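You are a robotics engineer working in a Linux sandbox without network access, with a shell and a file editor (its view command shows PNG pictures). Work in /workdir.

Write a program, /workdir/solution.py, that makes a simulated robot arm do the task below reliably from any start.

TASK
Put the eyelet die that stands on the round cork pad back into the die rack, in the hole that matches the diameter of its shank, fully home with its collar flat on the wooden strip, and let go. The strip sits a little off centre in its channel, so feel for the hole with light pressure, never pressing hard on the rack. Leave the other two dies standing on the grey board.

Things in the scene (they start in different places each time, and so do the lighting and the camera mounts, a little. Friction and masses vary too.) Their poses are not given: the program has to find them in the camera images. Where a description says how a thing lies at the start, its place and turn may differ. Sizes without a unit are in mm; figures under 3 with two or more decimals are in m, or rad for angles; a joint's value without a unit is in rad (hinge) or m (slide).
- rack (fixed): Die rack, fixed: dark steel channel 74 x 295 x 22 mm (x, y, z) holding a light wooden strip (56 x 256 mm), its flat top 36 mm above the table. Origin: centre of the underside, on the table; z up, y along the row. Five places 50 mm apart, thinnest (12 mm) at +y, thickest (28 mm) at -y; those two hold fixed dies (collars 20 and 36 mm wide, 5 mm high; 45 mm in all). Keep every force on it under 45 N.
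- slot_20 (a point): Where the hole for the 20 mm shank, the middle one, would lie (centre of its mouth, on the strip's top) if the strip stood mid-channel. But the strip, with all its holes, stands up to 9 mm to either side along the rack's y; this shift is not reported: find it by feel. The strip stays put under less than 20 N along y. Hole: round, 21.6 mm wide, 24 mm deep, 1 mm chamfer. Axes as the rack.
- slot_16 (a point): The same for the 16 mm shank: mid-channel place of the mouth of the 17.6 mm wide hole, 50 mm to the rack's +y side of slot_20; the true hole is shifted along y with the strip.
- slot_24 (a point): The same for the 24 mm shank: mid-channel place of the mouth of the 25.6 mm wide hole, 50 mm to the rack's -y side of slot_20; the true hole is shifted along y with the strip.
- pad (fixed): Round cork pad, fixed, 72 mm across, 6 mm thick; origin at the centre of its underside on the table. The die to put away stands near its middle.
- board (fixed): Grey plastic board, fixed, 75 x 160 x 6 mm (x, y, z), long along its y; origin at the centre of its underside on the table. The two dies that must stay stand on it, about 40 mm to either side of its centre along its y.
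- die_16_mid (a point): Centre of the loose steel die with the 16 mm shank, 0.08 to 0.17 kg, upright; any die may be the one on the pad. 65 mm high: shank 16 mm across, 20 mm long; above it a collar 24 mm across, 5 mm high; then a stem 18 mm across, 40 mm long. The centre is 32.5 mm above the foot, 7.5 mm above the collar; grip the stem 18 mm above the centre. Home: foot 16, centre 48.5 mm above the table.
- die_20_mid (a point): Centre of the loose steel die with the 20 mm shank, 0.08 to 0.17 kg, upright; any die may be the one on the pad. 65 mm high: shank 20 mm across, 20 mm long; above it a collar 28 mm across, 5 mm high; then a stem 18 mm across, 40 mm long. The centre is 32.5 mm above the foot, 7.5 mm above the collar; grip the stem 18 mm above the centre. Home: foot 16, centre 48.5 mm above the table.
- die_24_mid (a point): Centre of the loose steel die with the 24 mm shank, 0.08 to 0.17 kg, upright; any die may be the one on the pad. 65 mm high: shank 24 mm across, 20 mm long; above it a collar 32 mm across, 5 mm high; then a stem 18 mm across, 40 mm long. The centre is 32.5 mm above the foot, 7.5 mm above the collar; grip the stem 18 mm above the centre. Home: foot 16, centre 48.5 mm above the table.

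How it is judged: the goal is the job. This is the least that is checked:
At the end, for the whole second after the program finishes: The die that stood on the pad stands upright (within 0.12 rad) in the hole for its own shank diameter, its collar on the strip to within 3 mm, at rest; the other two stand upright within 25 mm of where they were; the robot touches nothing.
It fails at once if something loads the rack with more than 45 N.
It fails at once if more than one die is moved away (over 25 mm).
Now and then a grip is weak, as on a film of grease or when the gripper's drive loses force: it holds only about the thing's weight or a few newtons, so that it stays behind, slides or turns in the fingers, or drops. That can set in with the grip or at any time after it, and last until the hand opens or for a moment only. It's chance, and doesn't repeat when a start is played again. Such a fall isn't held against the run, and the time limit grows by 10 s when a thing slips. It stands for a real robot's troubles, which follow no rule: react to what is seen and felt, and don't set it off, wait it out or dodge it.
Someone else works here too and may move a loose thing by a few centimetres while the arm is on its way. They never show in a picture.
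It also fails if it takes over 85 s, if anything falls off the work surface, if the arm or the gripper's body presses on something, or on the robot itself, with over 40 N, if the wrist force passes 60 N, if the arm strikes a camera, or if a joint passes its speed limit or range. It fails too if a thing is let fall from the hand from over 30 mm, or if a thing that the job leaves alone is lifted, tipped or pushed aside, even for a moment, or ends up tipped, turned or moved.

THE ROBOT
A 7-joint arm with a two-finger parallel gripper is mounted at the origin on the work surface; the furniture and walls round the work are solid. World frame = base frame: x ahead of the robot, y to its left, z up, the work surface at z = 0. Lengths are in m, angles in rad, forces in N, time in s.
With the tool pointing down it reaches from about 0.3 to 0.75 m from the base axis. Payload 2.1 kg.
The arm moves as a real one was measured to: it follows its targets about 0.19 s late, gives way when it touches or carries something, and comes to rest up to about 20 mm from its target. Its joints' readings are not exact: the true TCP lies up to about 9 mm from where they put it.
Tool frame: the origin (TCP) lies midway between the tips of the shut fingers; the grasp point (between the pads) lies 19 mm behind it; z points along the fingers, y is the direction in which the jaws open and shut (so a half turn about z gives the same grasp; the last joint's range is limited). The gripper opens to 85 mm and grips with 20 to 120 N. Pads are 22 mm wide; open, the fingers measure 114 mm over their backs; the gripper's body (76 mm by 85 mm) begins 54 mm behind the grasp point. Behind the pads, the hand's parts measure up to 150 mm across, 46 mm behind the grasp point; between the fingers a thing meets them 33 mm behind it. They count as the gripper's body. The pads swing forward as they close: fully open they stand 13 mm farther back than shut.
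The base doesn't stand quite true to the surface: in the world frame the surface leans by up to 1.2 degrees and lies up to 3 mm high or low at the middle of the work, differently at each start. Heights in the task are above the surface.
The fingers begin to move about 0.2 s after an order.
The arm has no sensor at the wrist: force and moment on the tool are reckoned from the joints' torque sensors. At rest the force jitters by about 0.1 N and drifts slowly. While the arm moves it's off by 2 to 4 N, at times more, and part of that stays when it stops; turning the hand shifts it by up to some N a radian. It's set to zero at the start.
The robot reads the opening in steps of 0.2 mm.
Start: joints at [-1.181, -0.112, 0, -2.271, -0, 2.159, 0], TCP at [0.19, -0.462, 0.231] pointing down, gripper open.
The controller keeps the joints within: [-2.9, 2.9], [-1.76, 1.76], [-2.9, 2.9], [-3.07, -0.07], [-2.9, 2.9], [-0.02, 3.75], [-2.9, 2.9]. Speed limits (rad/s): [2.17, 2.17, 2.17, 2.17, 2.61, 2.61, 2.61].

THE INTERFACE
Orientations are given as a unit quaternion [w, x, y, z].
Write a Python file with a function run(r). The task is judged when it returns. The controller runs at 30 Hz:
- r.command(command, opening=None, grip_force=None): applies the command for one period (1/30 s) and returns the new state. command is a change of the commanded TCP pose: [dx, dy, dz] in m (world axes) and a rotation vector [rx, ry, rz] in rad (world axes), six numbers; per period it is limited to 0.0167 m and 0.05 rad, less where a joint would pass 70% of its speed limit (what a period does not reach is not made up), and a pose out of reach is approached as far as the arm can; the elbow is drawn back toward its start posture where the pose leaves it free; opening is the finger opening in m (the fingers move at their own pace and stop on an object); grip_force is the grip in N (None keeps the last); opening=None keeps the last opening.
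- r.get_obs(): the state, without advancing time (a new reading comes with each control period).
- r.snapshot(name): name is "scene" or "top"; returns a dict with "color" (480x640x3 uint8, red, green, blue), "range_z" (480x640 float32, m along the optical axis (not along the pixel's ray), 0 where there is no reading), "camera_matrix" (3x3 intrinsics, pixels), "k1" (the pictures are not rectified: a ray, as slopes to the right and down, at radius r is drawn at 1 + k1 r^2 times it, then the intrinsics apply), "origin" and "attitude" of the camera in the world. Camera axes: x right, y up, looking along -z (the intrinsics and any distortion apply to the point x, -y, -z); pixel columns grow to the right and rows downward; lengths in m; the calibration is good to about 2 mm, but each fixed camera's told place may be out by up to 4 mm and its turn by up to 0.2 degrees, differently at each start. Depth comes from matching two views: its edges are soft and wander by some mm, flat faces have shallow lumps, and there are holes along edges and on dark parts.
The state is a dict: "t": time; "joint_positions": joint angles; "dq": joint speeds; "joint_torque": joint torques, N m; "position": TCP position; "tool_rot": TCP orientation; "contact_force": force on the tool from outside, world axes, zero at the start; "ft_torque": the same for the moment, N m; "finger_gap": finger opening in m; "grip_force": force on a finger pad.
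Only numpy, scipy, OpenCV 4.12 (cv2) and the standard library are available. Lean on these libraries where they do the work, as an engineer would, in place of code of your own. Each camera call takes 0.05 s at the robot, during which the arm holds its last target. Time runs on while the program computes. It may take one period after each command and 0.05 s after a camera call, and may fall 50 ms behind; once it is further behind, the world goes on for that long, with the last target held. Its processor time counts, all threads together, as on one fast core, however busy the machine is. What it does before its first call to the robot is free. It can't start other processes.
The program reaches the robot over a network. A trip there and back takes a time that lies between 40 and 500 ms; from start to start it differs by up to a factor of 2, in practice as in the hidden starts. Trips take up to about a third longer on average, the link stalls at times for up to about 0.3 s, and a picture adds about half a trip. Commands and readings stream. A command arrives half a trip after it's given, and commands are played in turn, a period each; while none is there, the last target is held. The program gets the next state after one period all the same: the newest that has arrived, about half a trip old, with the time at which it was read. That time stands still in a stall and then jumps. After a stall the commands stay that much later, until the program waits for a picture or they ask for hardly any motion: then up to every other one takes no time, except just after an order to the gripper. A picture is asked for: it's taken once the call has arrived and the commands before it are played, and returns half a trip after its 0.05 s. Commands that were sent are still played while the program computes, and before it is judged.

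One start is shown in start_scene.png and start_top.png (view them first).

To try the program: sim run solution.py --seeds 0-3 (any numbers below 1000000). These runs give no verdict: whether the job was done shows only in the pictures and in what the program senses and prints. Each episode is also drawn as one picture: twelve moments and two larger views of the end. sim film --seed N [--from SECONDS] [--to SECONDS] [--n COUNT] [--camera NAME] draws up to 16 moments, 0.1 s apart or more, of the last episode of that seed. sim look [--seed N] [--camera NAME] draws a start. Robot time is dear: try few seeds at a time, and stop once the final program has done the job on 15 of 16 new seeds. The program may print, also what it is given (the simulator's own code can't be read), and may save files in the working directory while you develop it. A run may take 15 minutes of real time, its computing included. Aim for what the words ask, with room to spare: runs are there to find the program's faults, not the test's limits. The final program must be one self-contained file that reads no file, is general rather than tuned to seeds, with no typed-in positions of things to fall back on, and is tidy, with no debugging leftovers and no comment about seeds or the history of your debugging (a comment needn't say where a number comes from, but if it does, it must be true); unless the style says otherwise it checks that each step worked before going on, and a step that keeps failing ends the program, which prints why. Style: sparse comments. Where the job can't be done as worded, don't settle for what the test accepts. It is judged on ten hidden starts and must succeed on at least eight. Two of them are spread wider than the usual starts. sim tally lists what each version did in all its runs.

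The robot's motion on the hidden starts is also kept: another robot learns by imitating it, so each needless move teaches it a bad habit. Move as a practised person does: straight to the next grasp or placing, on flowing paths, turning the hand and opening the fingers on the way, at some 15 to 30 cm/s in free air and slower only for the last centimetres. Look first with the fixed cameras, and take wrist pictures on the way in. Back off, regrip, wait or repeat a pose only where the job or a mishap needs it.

View /workdir/start_scene.png

View /workdir/start_top.png

```bash
cd /workdir; ls -la; sim --help; sim run --help; nproc; python3 -c "import matplotlib; print(1)"
```

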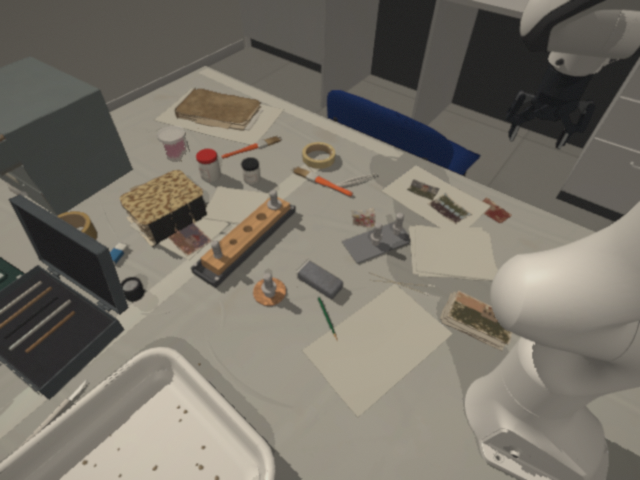

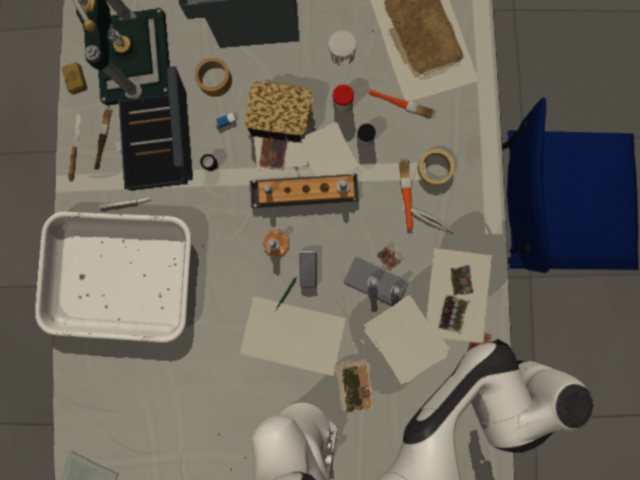

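```text
total 680
drwxr-xr-x  3 agent agent   4096 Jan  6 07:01 .
drwxr-xr-x 23 root  root    4096 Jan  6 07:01 ..
drwxr-xr-x  2 agent agent   4096 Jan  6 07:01 pics
-rw-r--r--  1 agent agent 359040 Jan  1  1970 start_scene.png
-rw-r--r--  1 agent agent 321197 Jan  1  1970 start_top.png
usage: sim [-h] {run,look,film,tally} ...

positional arguments:
  {run,look,film,tally}

options:
  -h, --help            show this help message and exit
usage: sim run [-h] [--seeds SEEDS] [--film] program

positional arguments:
  program

options:
  -h, --help     show this help message and exit
  --seeds SEEDS
  --film
4
Traceback (most recent call last):
  File "<string>", line 1, in <module>
    import matplotlib; print(1)
    ^^^^^^^^^^^^^^^^^
ModuleNotFoundError: No module named 'matplotlib'
```

```bash
cd /workdir; mkdir -p data; cat > grab.py <<'E'
import numpy as np, pickle, time, glob
def run(r):
    o=r.get_obs()
    d={'obs':o,'s':[]}
    for i in range(3):
        for n in ('top','scene'):
            s=r.snapshot(n); d['s'].append((n,s)); print(n,r.get_obs()['t'])
    k=len(glob.glob('data/g*.pkl'))
    pickle.dump(d,open('data/g%03d.pkl'%k,'wb'))
    print(k,o)
    for n,s in d['s'][:2]: print({a:b for a,b in s.items() if a not in('color','range_z')})
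E
sim run grab.py --seeds 0-0; sim look --help; sim film --help; sim tally; ls pics data
```

```text
seed 0: ran (3.37 s)
  peaks (forces smoothed over 0.04 s; joint_speed as a share of its limit): {'wrist_N': 0.05, 'joint_speed': 0.0}
  printed:
    top 0.2333
    scene 0.5833
    top 0.925
    scene 1.275
    top 1.6083
    scene 1.9667
    0 {'t': 0.0, 'joint_positions': array([-1.18100153e+00, -1.05569762e-01,  3.07085633e-06, -2.26986844e+00,
           -2.83475188e-08,  2.15918855e+00,  2.96111980e-06]), 'dq': array([-0.00272244, -0.00100925, -0.0023191 , -0.00019602,  0.00102042,
            0.00358597,  0.00053323]), 'joint_torque': array([ -0.12861153, -26.7592757 ,  -0.21037873,  22.88823685,
             0.57735435,   2.59179166,  -0.06817678]), 'position': array([ 0.18991677, -0.4622887 ,  0.22872061]), 'tool_rot': array([-0.00142245,  0.83065929, -0.5567752 , -0.00212249]), 'contact_force': array([0., 0., 0.]), 'ft_torque': array([-0.00159974, -0.00103477, -0.00240626]), 'grip_force': 0.0, 'finger_gap': 0.08532300000000001}
    {'camera_matrix': array([[500.18153876,   0.        , 326.66597137],
           [  0.        , 500.18153876, 242.77070215],
           [  0.        ,   0.        ,   1.        ]]), 'k1': -0.07494547130424625, 'origin': array([ 0.42607844, -0.09245987,  1.36923674]), 'attitude': array([ 0.70797193,  0.02874723, -0.02205186, -0.70531062])}
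    {'camera_matrix': array([[409.83493839,   0.        , 315.09455328],
           [  0.        , 409.83493839, 233.92106099],
           [  0.        ,   0.        ,   1.        ]]), 'k1': 0.03128187207588004, 'origin': array([0.12449174, 0.39673365, 0.73113236]), 'attitude': array([-0.27062911, -0.11799215,  0.34481397,  0.8910337 ])}
1 run
usage: sim look [-h] [--seed SEED] [--camera CAMERA]

options:
  -h, --help       show this help message and exit
  --seed SEED
  --camera CAMERA
usage: sim film [-h] [--seed SEED] [--from START] [--to STOP] [--n N]
                [--camera CAMERA]

options:
  -h, --help       show this help message and exit
  --seed SEED
  --from START
  --to STOP
  --n N
  --camera CAMERA
version 1, grab.py: 1 runs, on seeds 0; peak wrist force 0 N, highest fall 0 mm, largest shift of a thing to be left alone 0 mm
The program as it stands hasn't run.
data:
g000.pkl

pics:
```

```bash
cd /workdir; sed -i 's/range(3)/range(2)/; /print(n,r/s/; print(n,r.get_obs().*//; /for n,s in d/d; s/print(k,o)/print(k)/' grab.py; cat grab.py; sim run grab.py --seeds 1-15 | grep -v peaks; ls pics data
```

```text
import numpy as np, pickle, time, glob
def run(r):
    o=r.get_obs()
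    d={'obs':o,'s':[]}
    for i in range(2):
        for n in ('top','scene'):
            s=r.snapshot(n); d['s'].append((n,s))
    k=len(glob.glob('data/g*.pkl'))
    pickle.dump(d,open('data/g%03d.pkl'%k,'wb'))
    print(k)
seed 1: ran (2.68 s)
  printed:
    3
seed 2: ran (2.66 s)
  printed:
    2
seed 3: ran (2.49 s)
  printed:
    1
seed 4: ran (3.18 s)
  printed:
    4
seed 5: ran (3.03 s)
  printed:
    5
seed 6: ran (3.22 s)
  printed:
    7
seed 7: ran (2.74 s)
  printed:
    6
seed 8: ran (3.2 s)
  printed:
    8
seed 9: ran (2.88 s)
  printed:
    10
seed 10: ran (3.03 s)
  printed:
    9
seed 11: ran (3.24 s)
  printed:
    11
seed 12: ran (2.63 s)
  printed:
    12
seed 13: ran (3.01 s)
  printed:
    13
seed 14: ran (2.81 s)
  printed:
    14
seed 15: ran (2.8 s)
  printed:
    15
15 run
data:
g000.pkl
g001.pkl
g002.pkl
g003.pkl
g004.pkl
g005.pkl
g006.pkl
g007.pkl
g008.pkl
g009.pkl
g010.pkl
g011.pkl
g012.pkl
g013.pkl
g014.pkl
g015.pkl

pics:
```

```bash
cd /workdir; cd data; mv g001.pkl t; mv g003.pkl g001.pkl; mv t g003.pkl; mv g006.pkl t; mv g007.pkl g006.pkl; mv t g007.pkl; mv g009.pkl t; mv g010.pkl g009.pkl; mv t g010.pkl; cd ..
cat > v.py <<'E'
import pickle,numpy as np,cv2
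D=[pickle.load(open('data/g%03d.pkl'%k,'rb')) for k in range(16)]
for j,n in enumerate(('top','scene')):
    ims=[d['s'][j][1]['color'][...,::-1] for d in D]
    ims=[i[60:400,110:560] for i in ims]
    cv2.imwrite(f'pics/all_{n}.png',np.vstack([np.hstack(ims[i*4:i*4+4]) for i in range(4)]))
for d in D: print([ (s['origin'].round(3),round(s['camera_matrix'][0,0]),round(s['k1'],3)) for n,s in d['s'][:2]])
E
python3 v.py
```

View /workdir/pics/all_top.png

View /workdir/pics/all_scene.png

```text
[(array([ 0.426, -0.092,  1.369]), 500, -0.075), (array([0.124, 0.397, 0.731]), 410, 0.031)]
[(array([ 0.45 , -0.087,  1.365]), 500, -0.075), (array([0.152, 0.423, 0.733]), 410, 0.031)]
[(array([ 0.407, -0.115,  1.389]), 500, -0.075), (array([0.118, 0.393, 0.738]), 410, 0.031)]
[(array([ 0.4  , -0.104,  1.381]), 500, -0.075), (array([0.115, 0.41 , 0.73 ]), 410, 0.031)]
[(array([ 0.446, -0.085,  1.365]), 500, -0.075), (array([0.145, 0.428, 0.753]), 410, 0.031)]
[(array([ 0.404, -0.114,  1.389]), 500, -0.075), (array([0.13 , 0.419, 0.733]), 410, 0.031)]
[(array([ 0.432, -0.114,  1.394]), 500, -0.075), (array([0.152, 0.428, 0.758]), 410, 0.031)]
[(array([ 0.417, -0.101,  1.36 ]), 500, -0.075), (array([0.104, 0.398, 0.727]), 410, 0.031)]
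[(array([ 0.412, -0.08 ,  1.381]), 500, -0.075), (array([0.113, 0.424, 0.746]), 410, 0.031)]
[(array([ 0.418, -0.086,  1.387]), 500, -0.075), (array([0.132, 0.441, 0.725]), 410, 0.031)]
[(array([ 0.435, -0.103,  1.396]), 500, -0.075), (array([0.121, 0.419, 0.733]), 410, 0.031)]
[(array([ 0.395, -0.082,  1.357]), 500, -0.075), (array([0.106, 0.433, 0.736]), 410, 0.031)]
[(array([ 0.391, -0.084,  1.393]), 500, -0.075), (array([0.131, 0.425, 0.732]), 410, 0.031)]
[(array([ 0.443, -0.112,  1.369]), 500, -0.075), (array([0.138, 0.417, 0.733]), 410, 0.031)]
[(array([ 0.391, -0.085,  1.359]), 500, -0.075), (array([0.124, 0.424, 0.715]), 410, 0.031)]
[(array([ 0.401, -0.126,  1.356]), 500, -0.075), (array([0.104, 0.407, 0.726]), 410, 0.031)]
```

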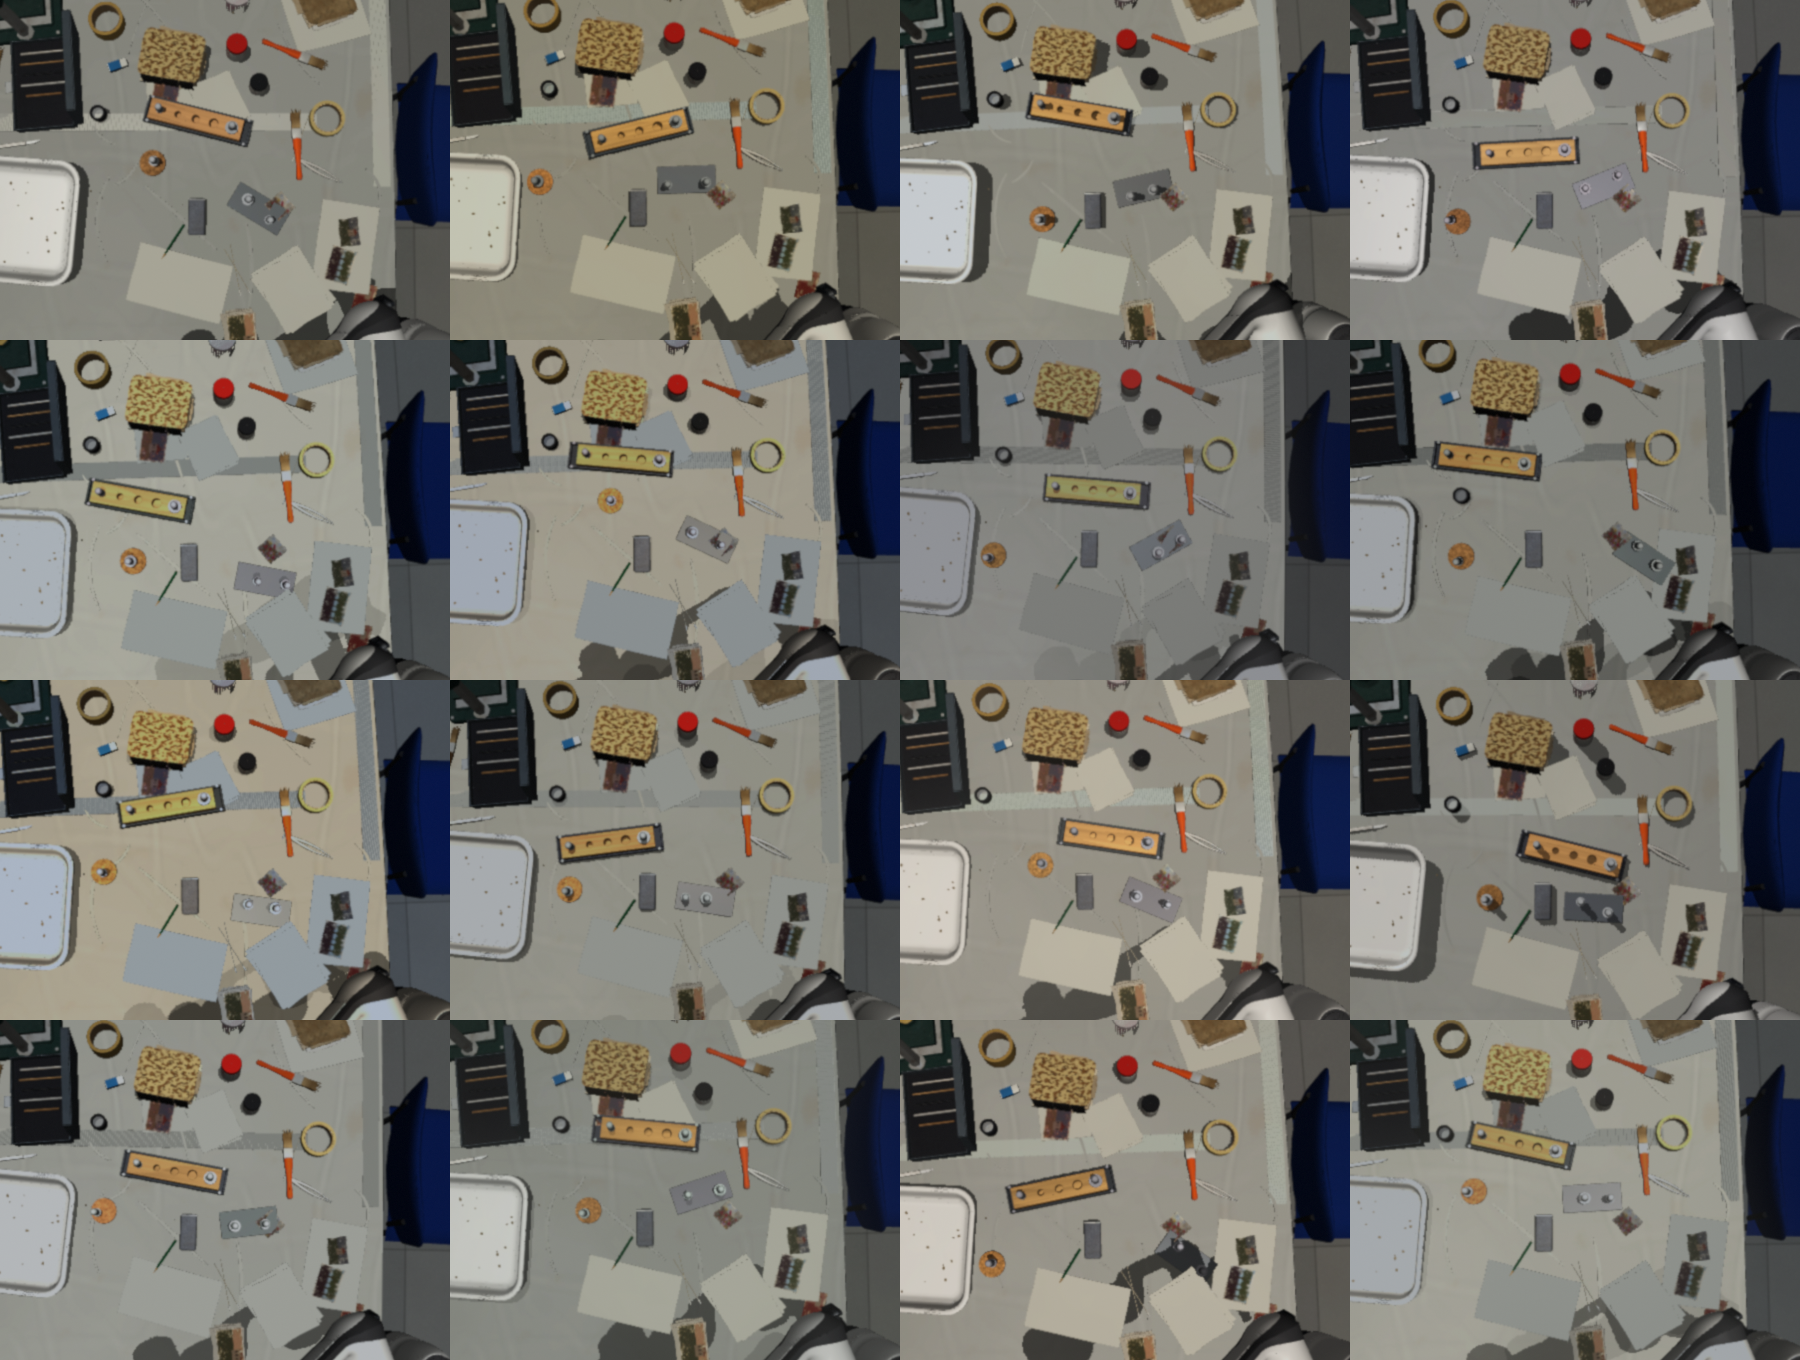

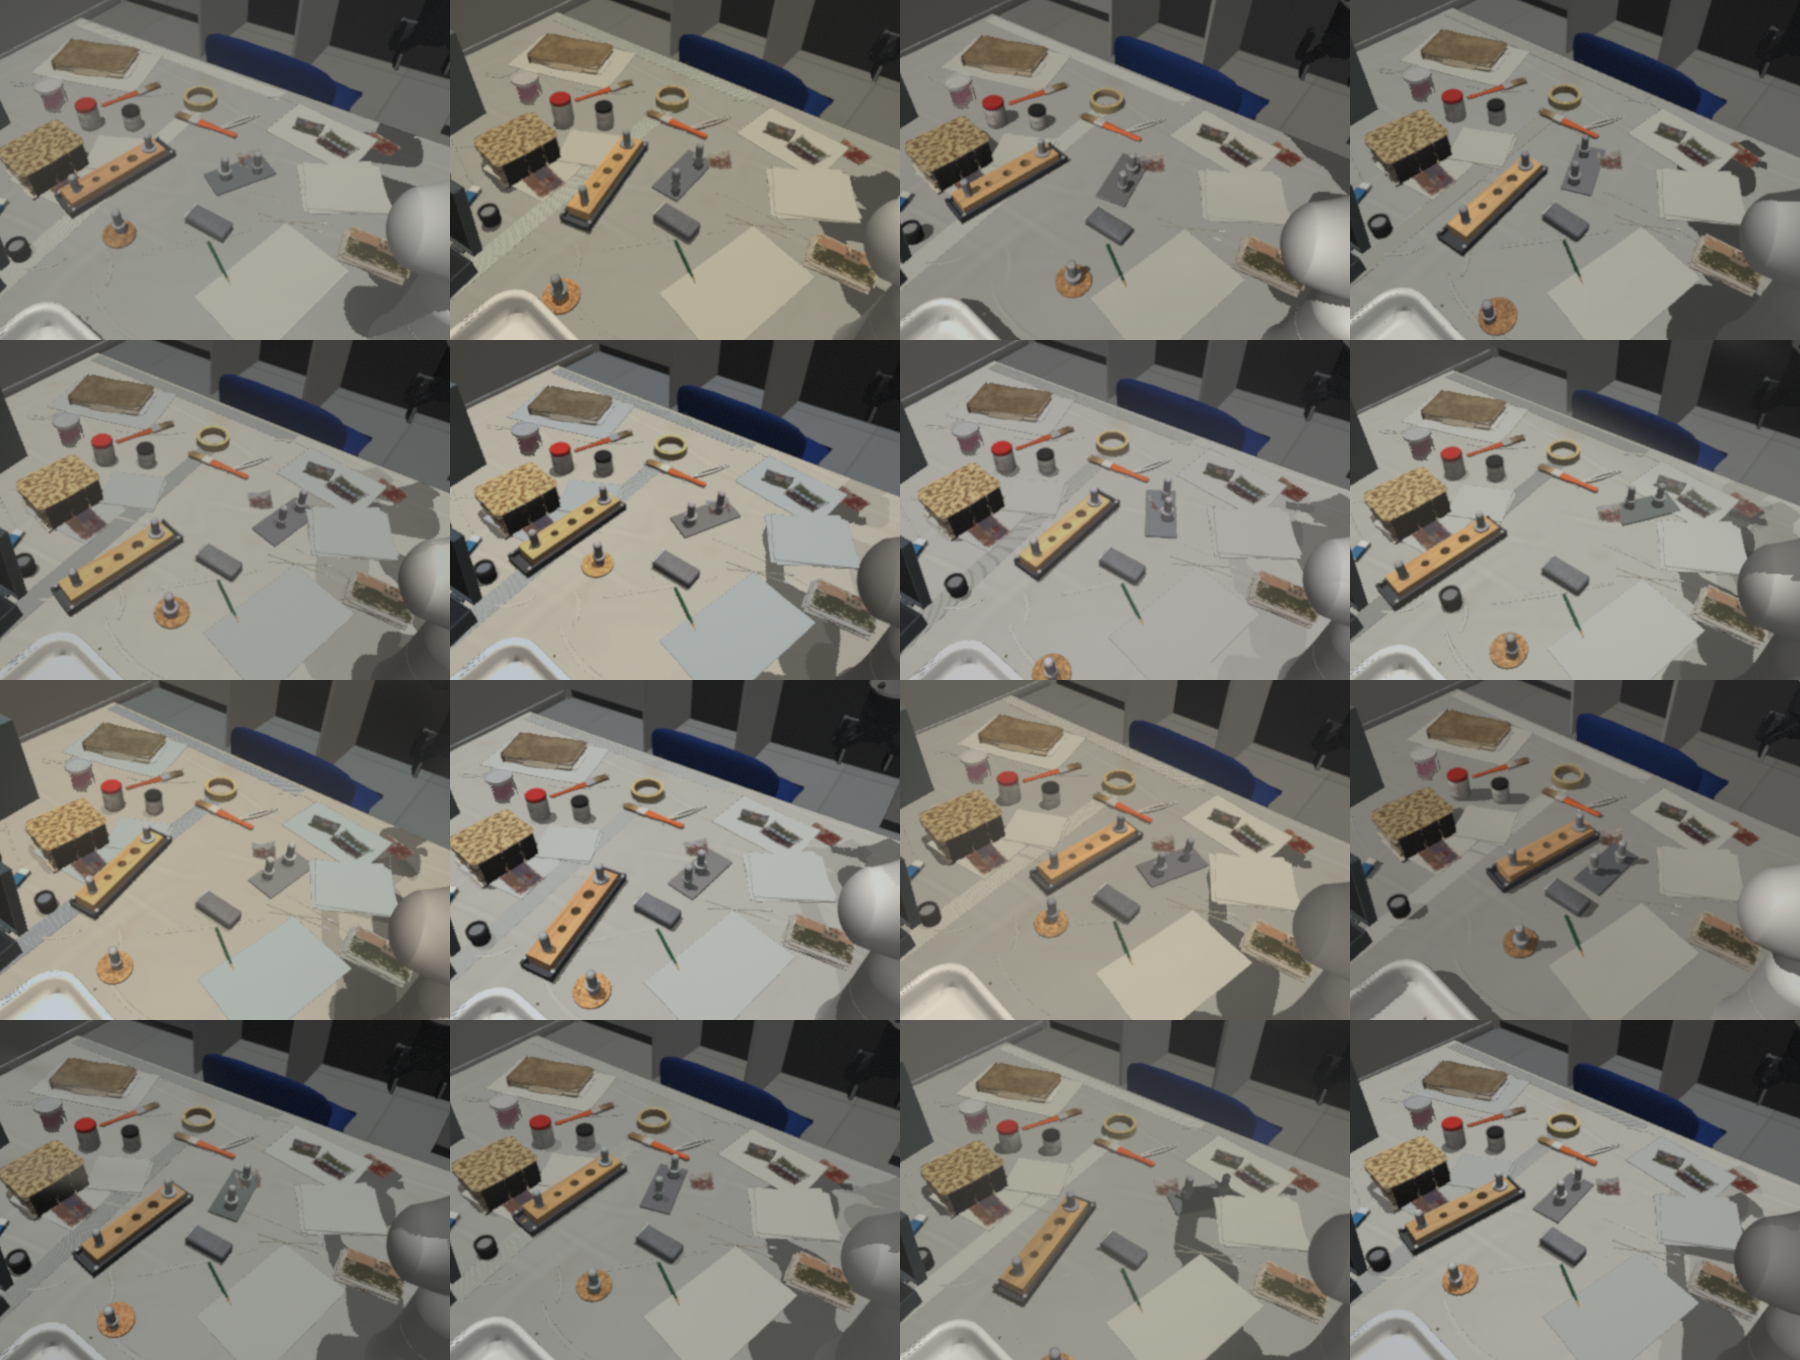

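```bash
cd /workdir; cat > lib.py <<'E'
import pickle,numpy as np,cv2
from scipy.spatial.transform import Rotation as Rot
D=[pickle.load(open('data/g%03d.pkl'%k,'rb')) for k in range(16)]
class Cam:
    def __init__(s,d):
        s.rgb=d['color'];s.z=d['range_z'];s.K=d['camera_matrix'];s.k1=d['k1'];s.o=np.array(d['origin'])
        s.R=Rot.from_quat(np.roll(d['attitude'],-1)).as_matrix()*[1,-1,-1]
    def proj(s,P):
        q=(np.asarray(P)-s.o)@s.R; x=q[...,:2]/q[...,2:]
        x=x*(1+s.k1*(x**2).sum(-1,keepdims=True))
        return x*[s.K[0,0],s.K[1,1]]+s.K[:2,2]
    def rays(s,uv):
        xd=(uv-s.K[:2,2])/[s.K[0,0],s.K[1,1]];x=xd
        for _ in range(6): x=xd/(1+s.k1*(x**2).sum(-1,keepdims=True))
        return np.concatenate([x,np.ones_like(x[...,:1])],-1)@s.R.T
    def cloud(s):
        uv=np.stack(np.meshgrid(np.arange(640.),np.arange(480.)),-1)
        P=s.o+s.rays(uv)*s.z[...,None]; P[s.z==0]=np.nan; return P
E
cat > v.py <<'E'
from lib import *
rows=[];pads=[]
for d in D:
    t=Cam(d['s'][0][1]);s=Cam(d['s'][1][1]);P=t.cloud()
    c=t.rgb.astype(float);m=((c[...,0]-c[...,2])/(c.sum(-1)+1)>.18)&(P[...,2]<.025)&(P[...,0]>.3)&(P[...,0]<.58)&(P[...,1]>-.03)&(P[...,1]<.3)
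    n,l,st,ce=cv2.connectedComponentsWithStats(m.astype('u1'));k=1+st[1:,4].argmax()
    p=np.nanmean(P[l==k],0);pads.append(p);print(p.round(3))
    ims=[]
    for cam in(t,s):
        u,v=cam.proj(p+[0,0,.02]).round().astype(int);w=28 if cam is s else 20
        a=cv2.resize(cam.rgb[v-w:v+w,u-w:u+w,::-1],(224,224),interpolation=cv2.INTER_NEAREST)
        h=cam.cloud()[v-w:v+w,u-w:u+w,2]
        hh=cv2.applyColorMap(np.clip((np.nan_to_num(h)+.01)/.09*255,0,255).astype('u1'),cv2.COLORMAP_TURBO);hh[np.isnan(h)]=0
        ims+=[a,cv2.resize(hh,(224,224),interpolation=cv2.INTER_NEAREST)]
    rows.append(np.hstack(ims))
np.save('pads.npy',pads)
cv2.imwrite('pics/z.png',np.vstack([np.hstack(rows[2*i:2*i+2]) for i in range(8)]))
a=D[0]['s'][1][1];b=D[0]['s'][3][1]
print((a['color'].astype(float)-b['color']).std(), np.median(abs(a['range_z']-b['range_z'])))
E
python3 v.py
```

View /workdir/pics/z.png

```text
[0.563 0.098 0.011]
[0.502 0.244 0.008]
[0.414 0.115 0.009]
[0.401 0.207 0.008]
[0.435 0.124 0.008]
[0.564 0.063 0.006]
[0.409 0.235 0.013]
[0.418 0.17  0.009]
[0.503 0.21  0.002]
[0.44  0.192 0.005]
[0.507 0.101 0.005]
[0.436 0.115 0.005]
[0.485 0.211 0.007]
[0.485 0.126 0.007]
[0.368 0.253 0.004]
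[0.544 0.163 0.009]
0.9503802010116482 0.001963377
```

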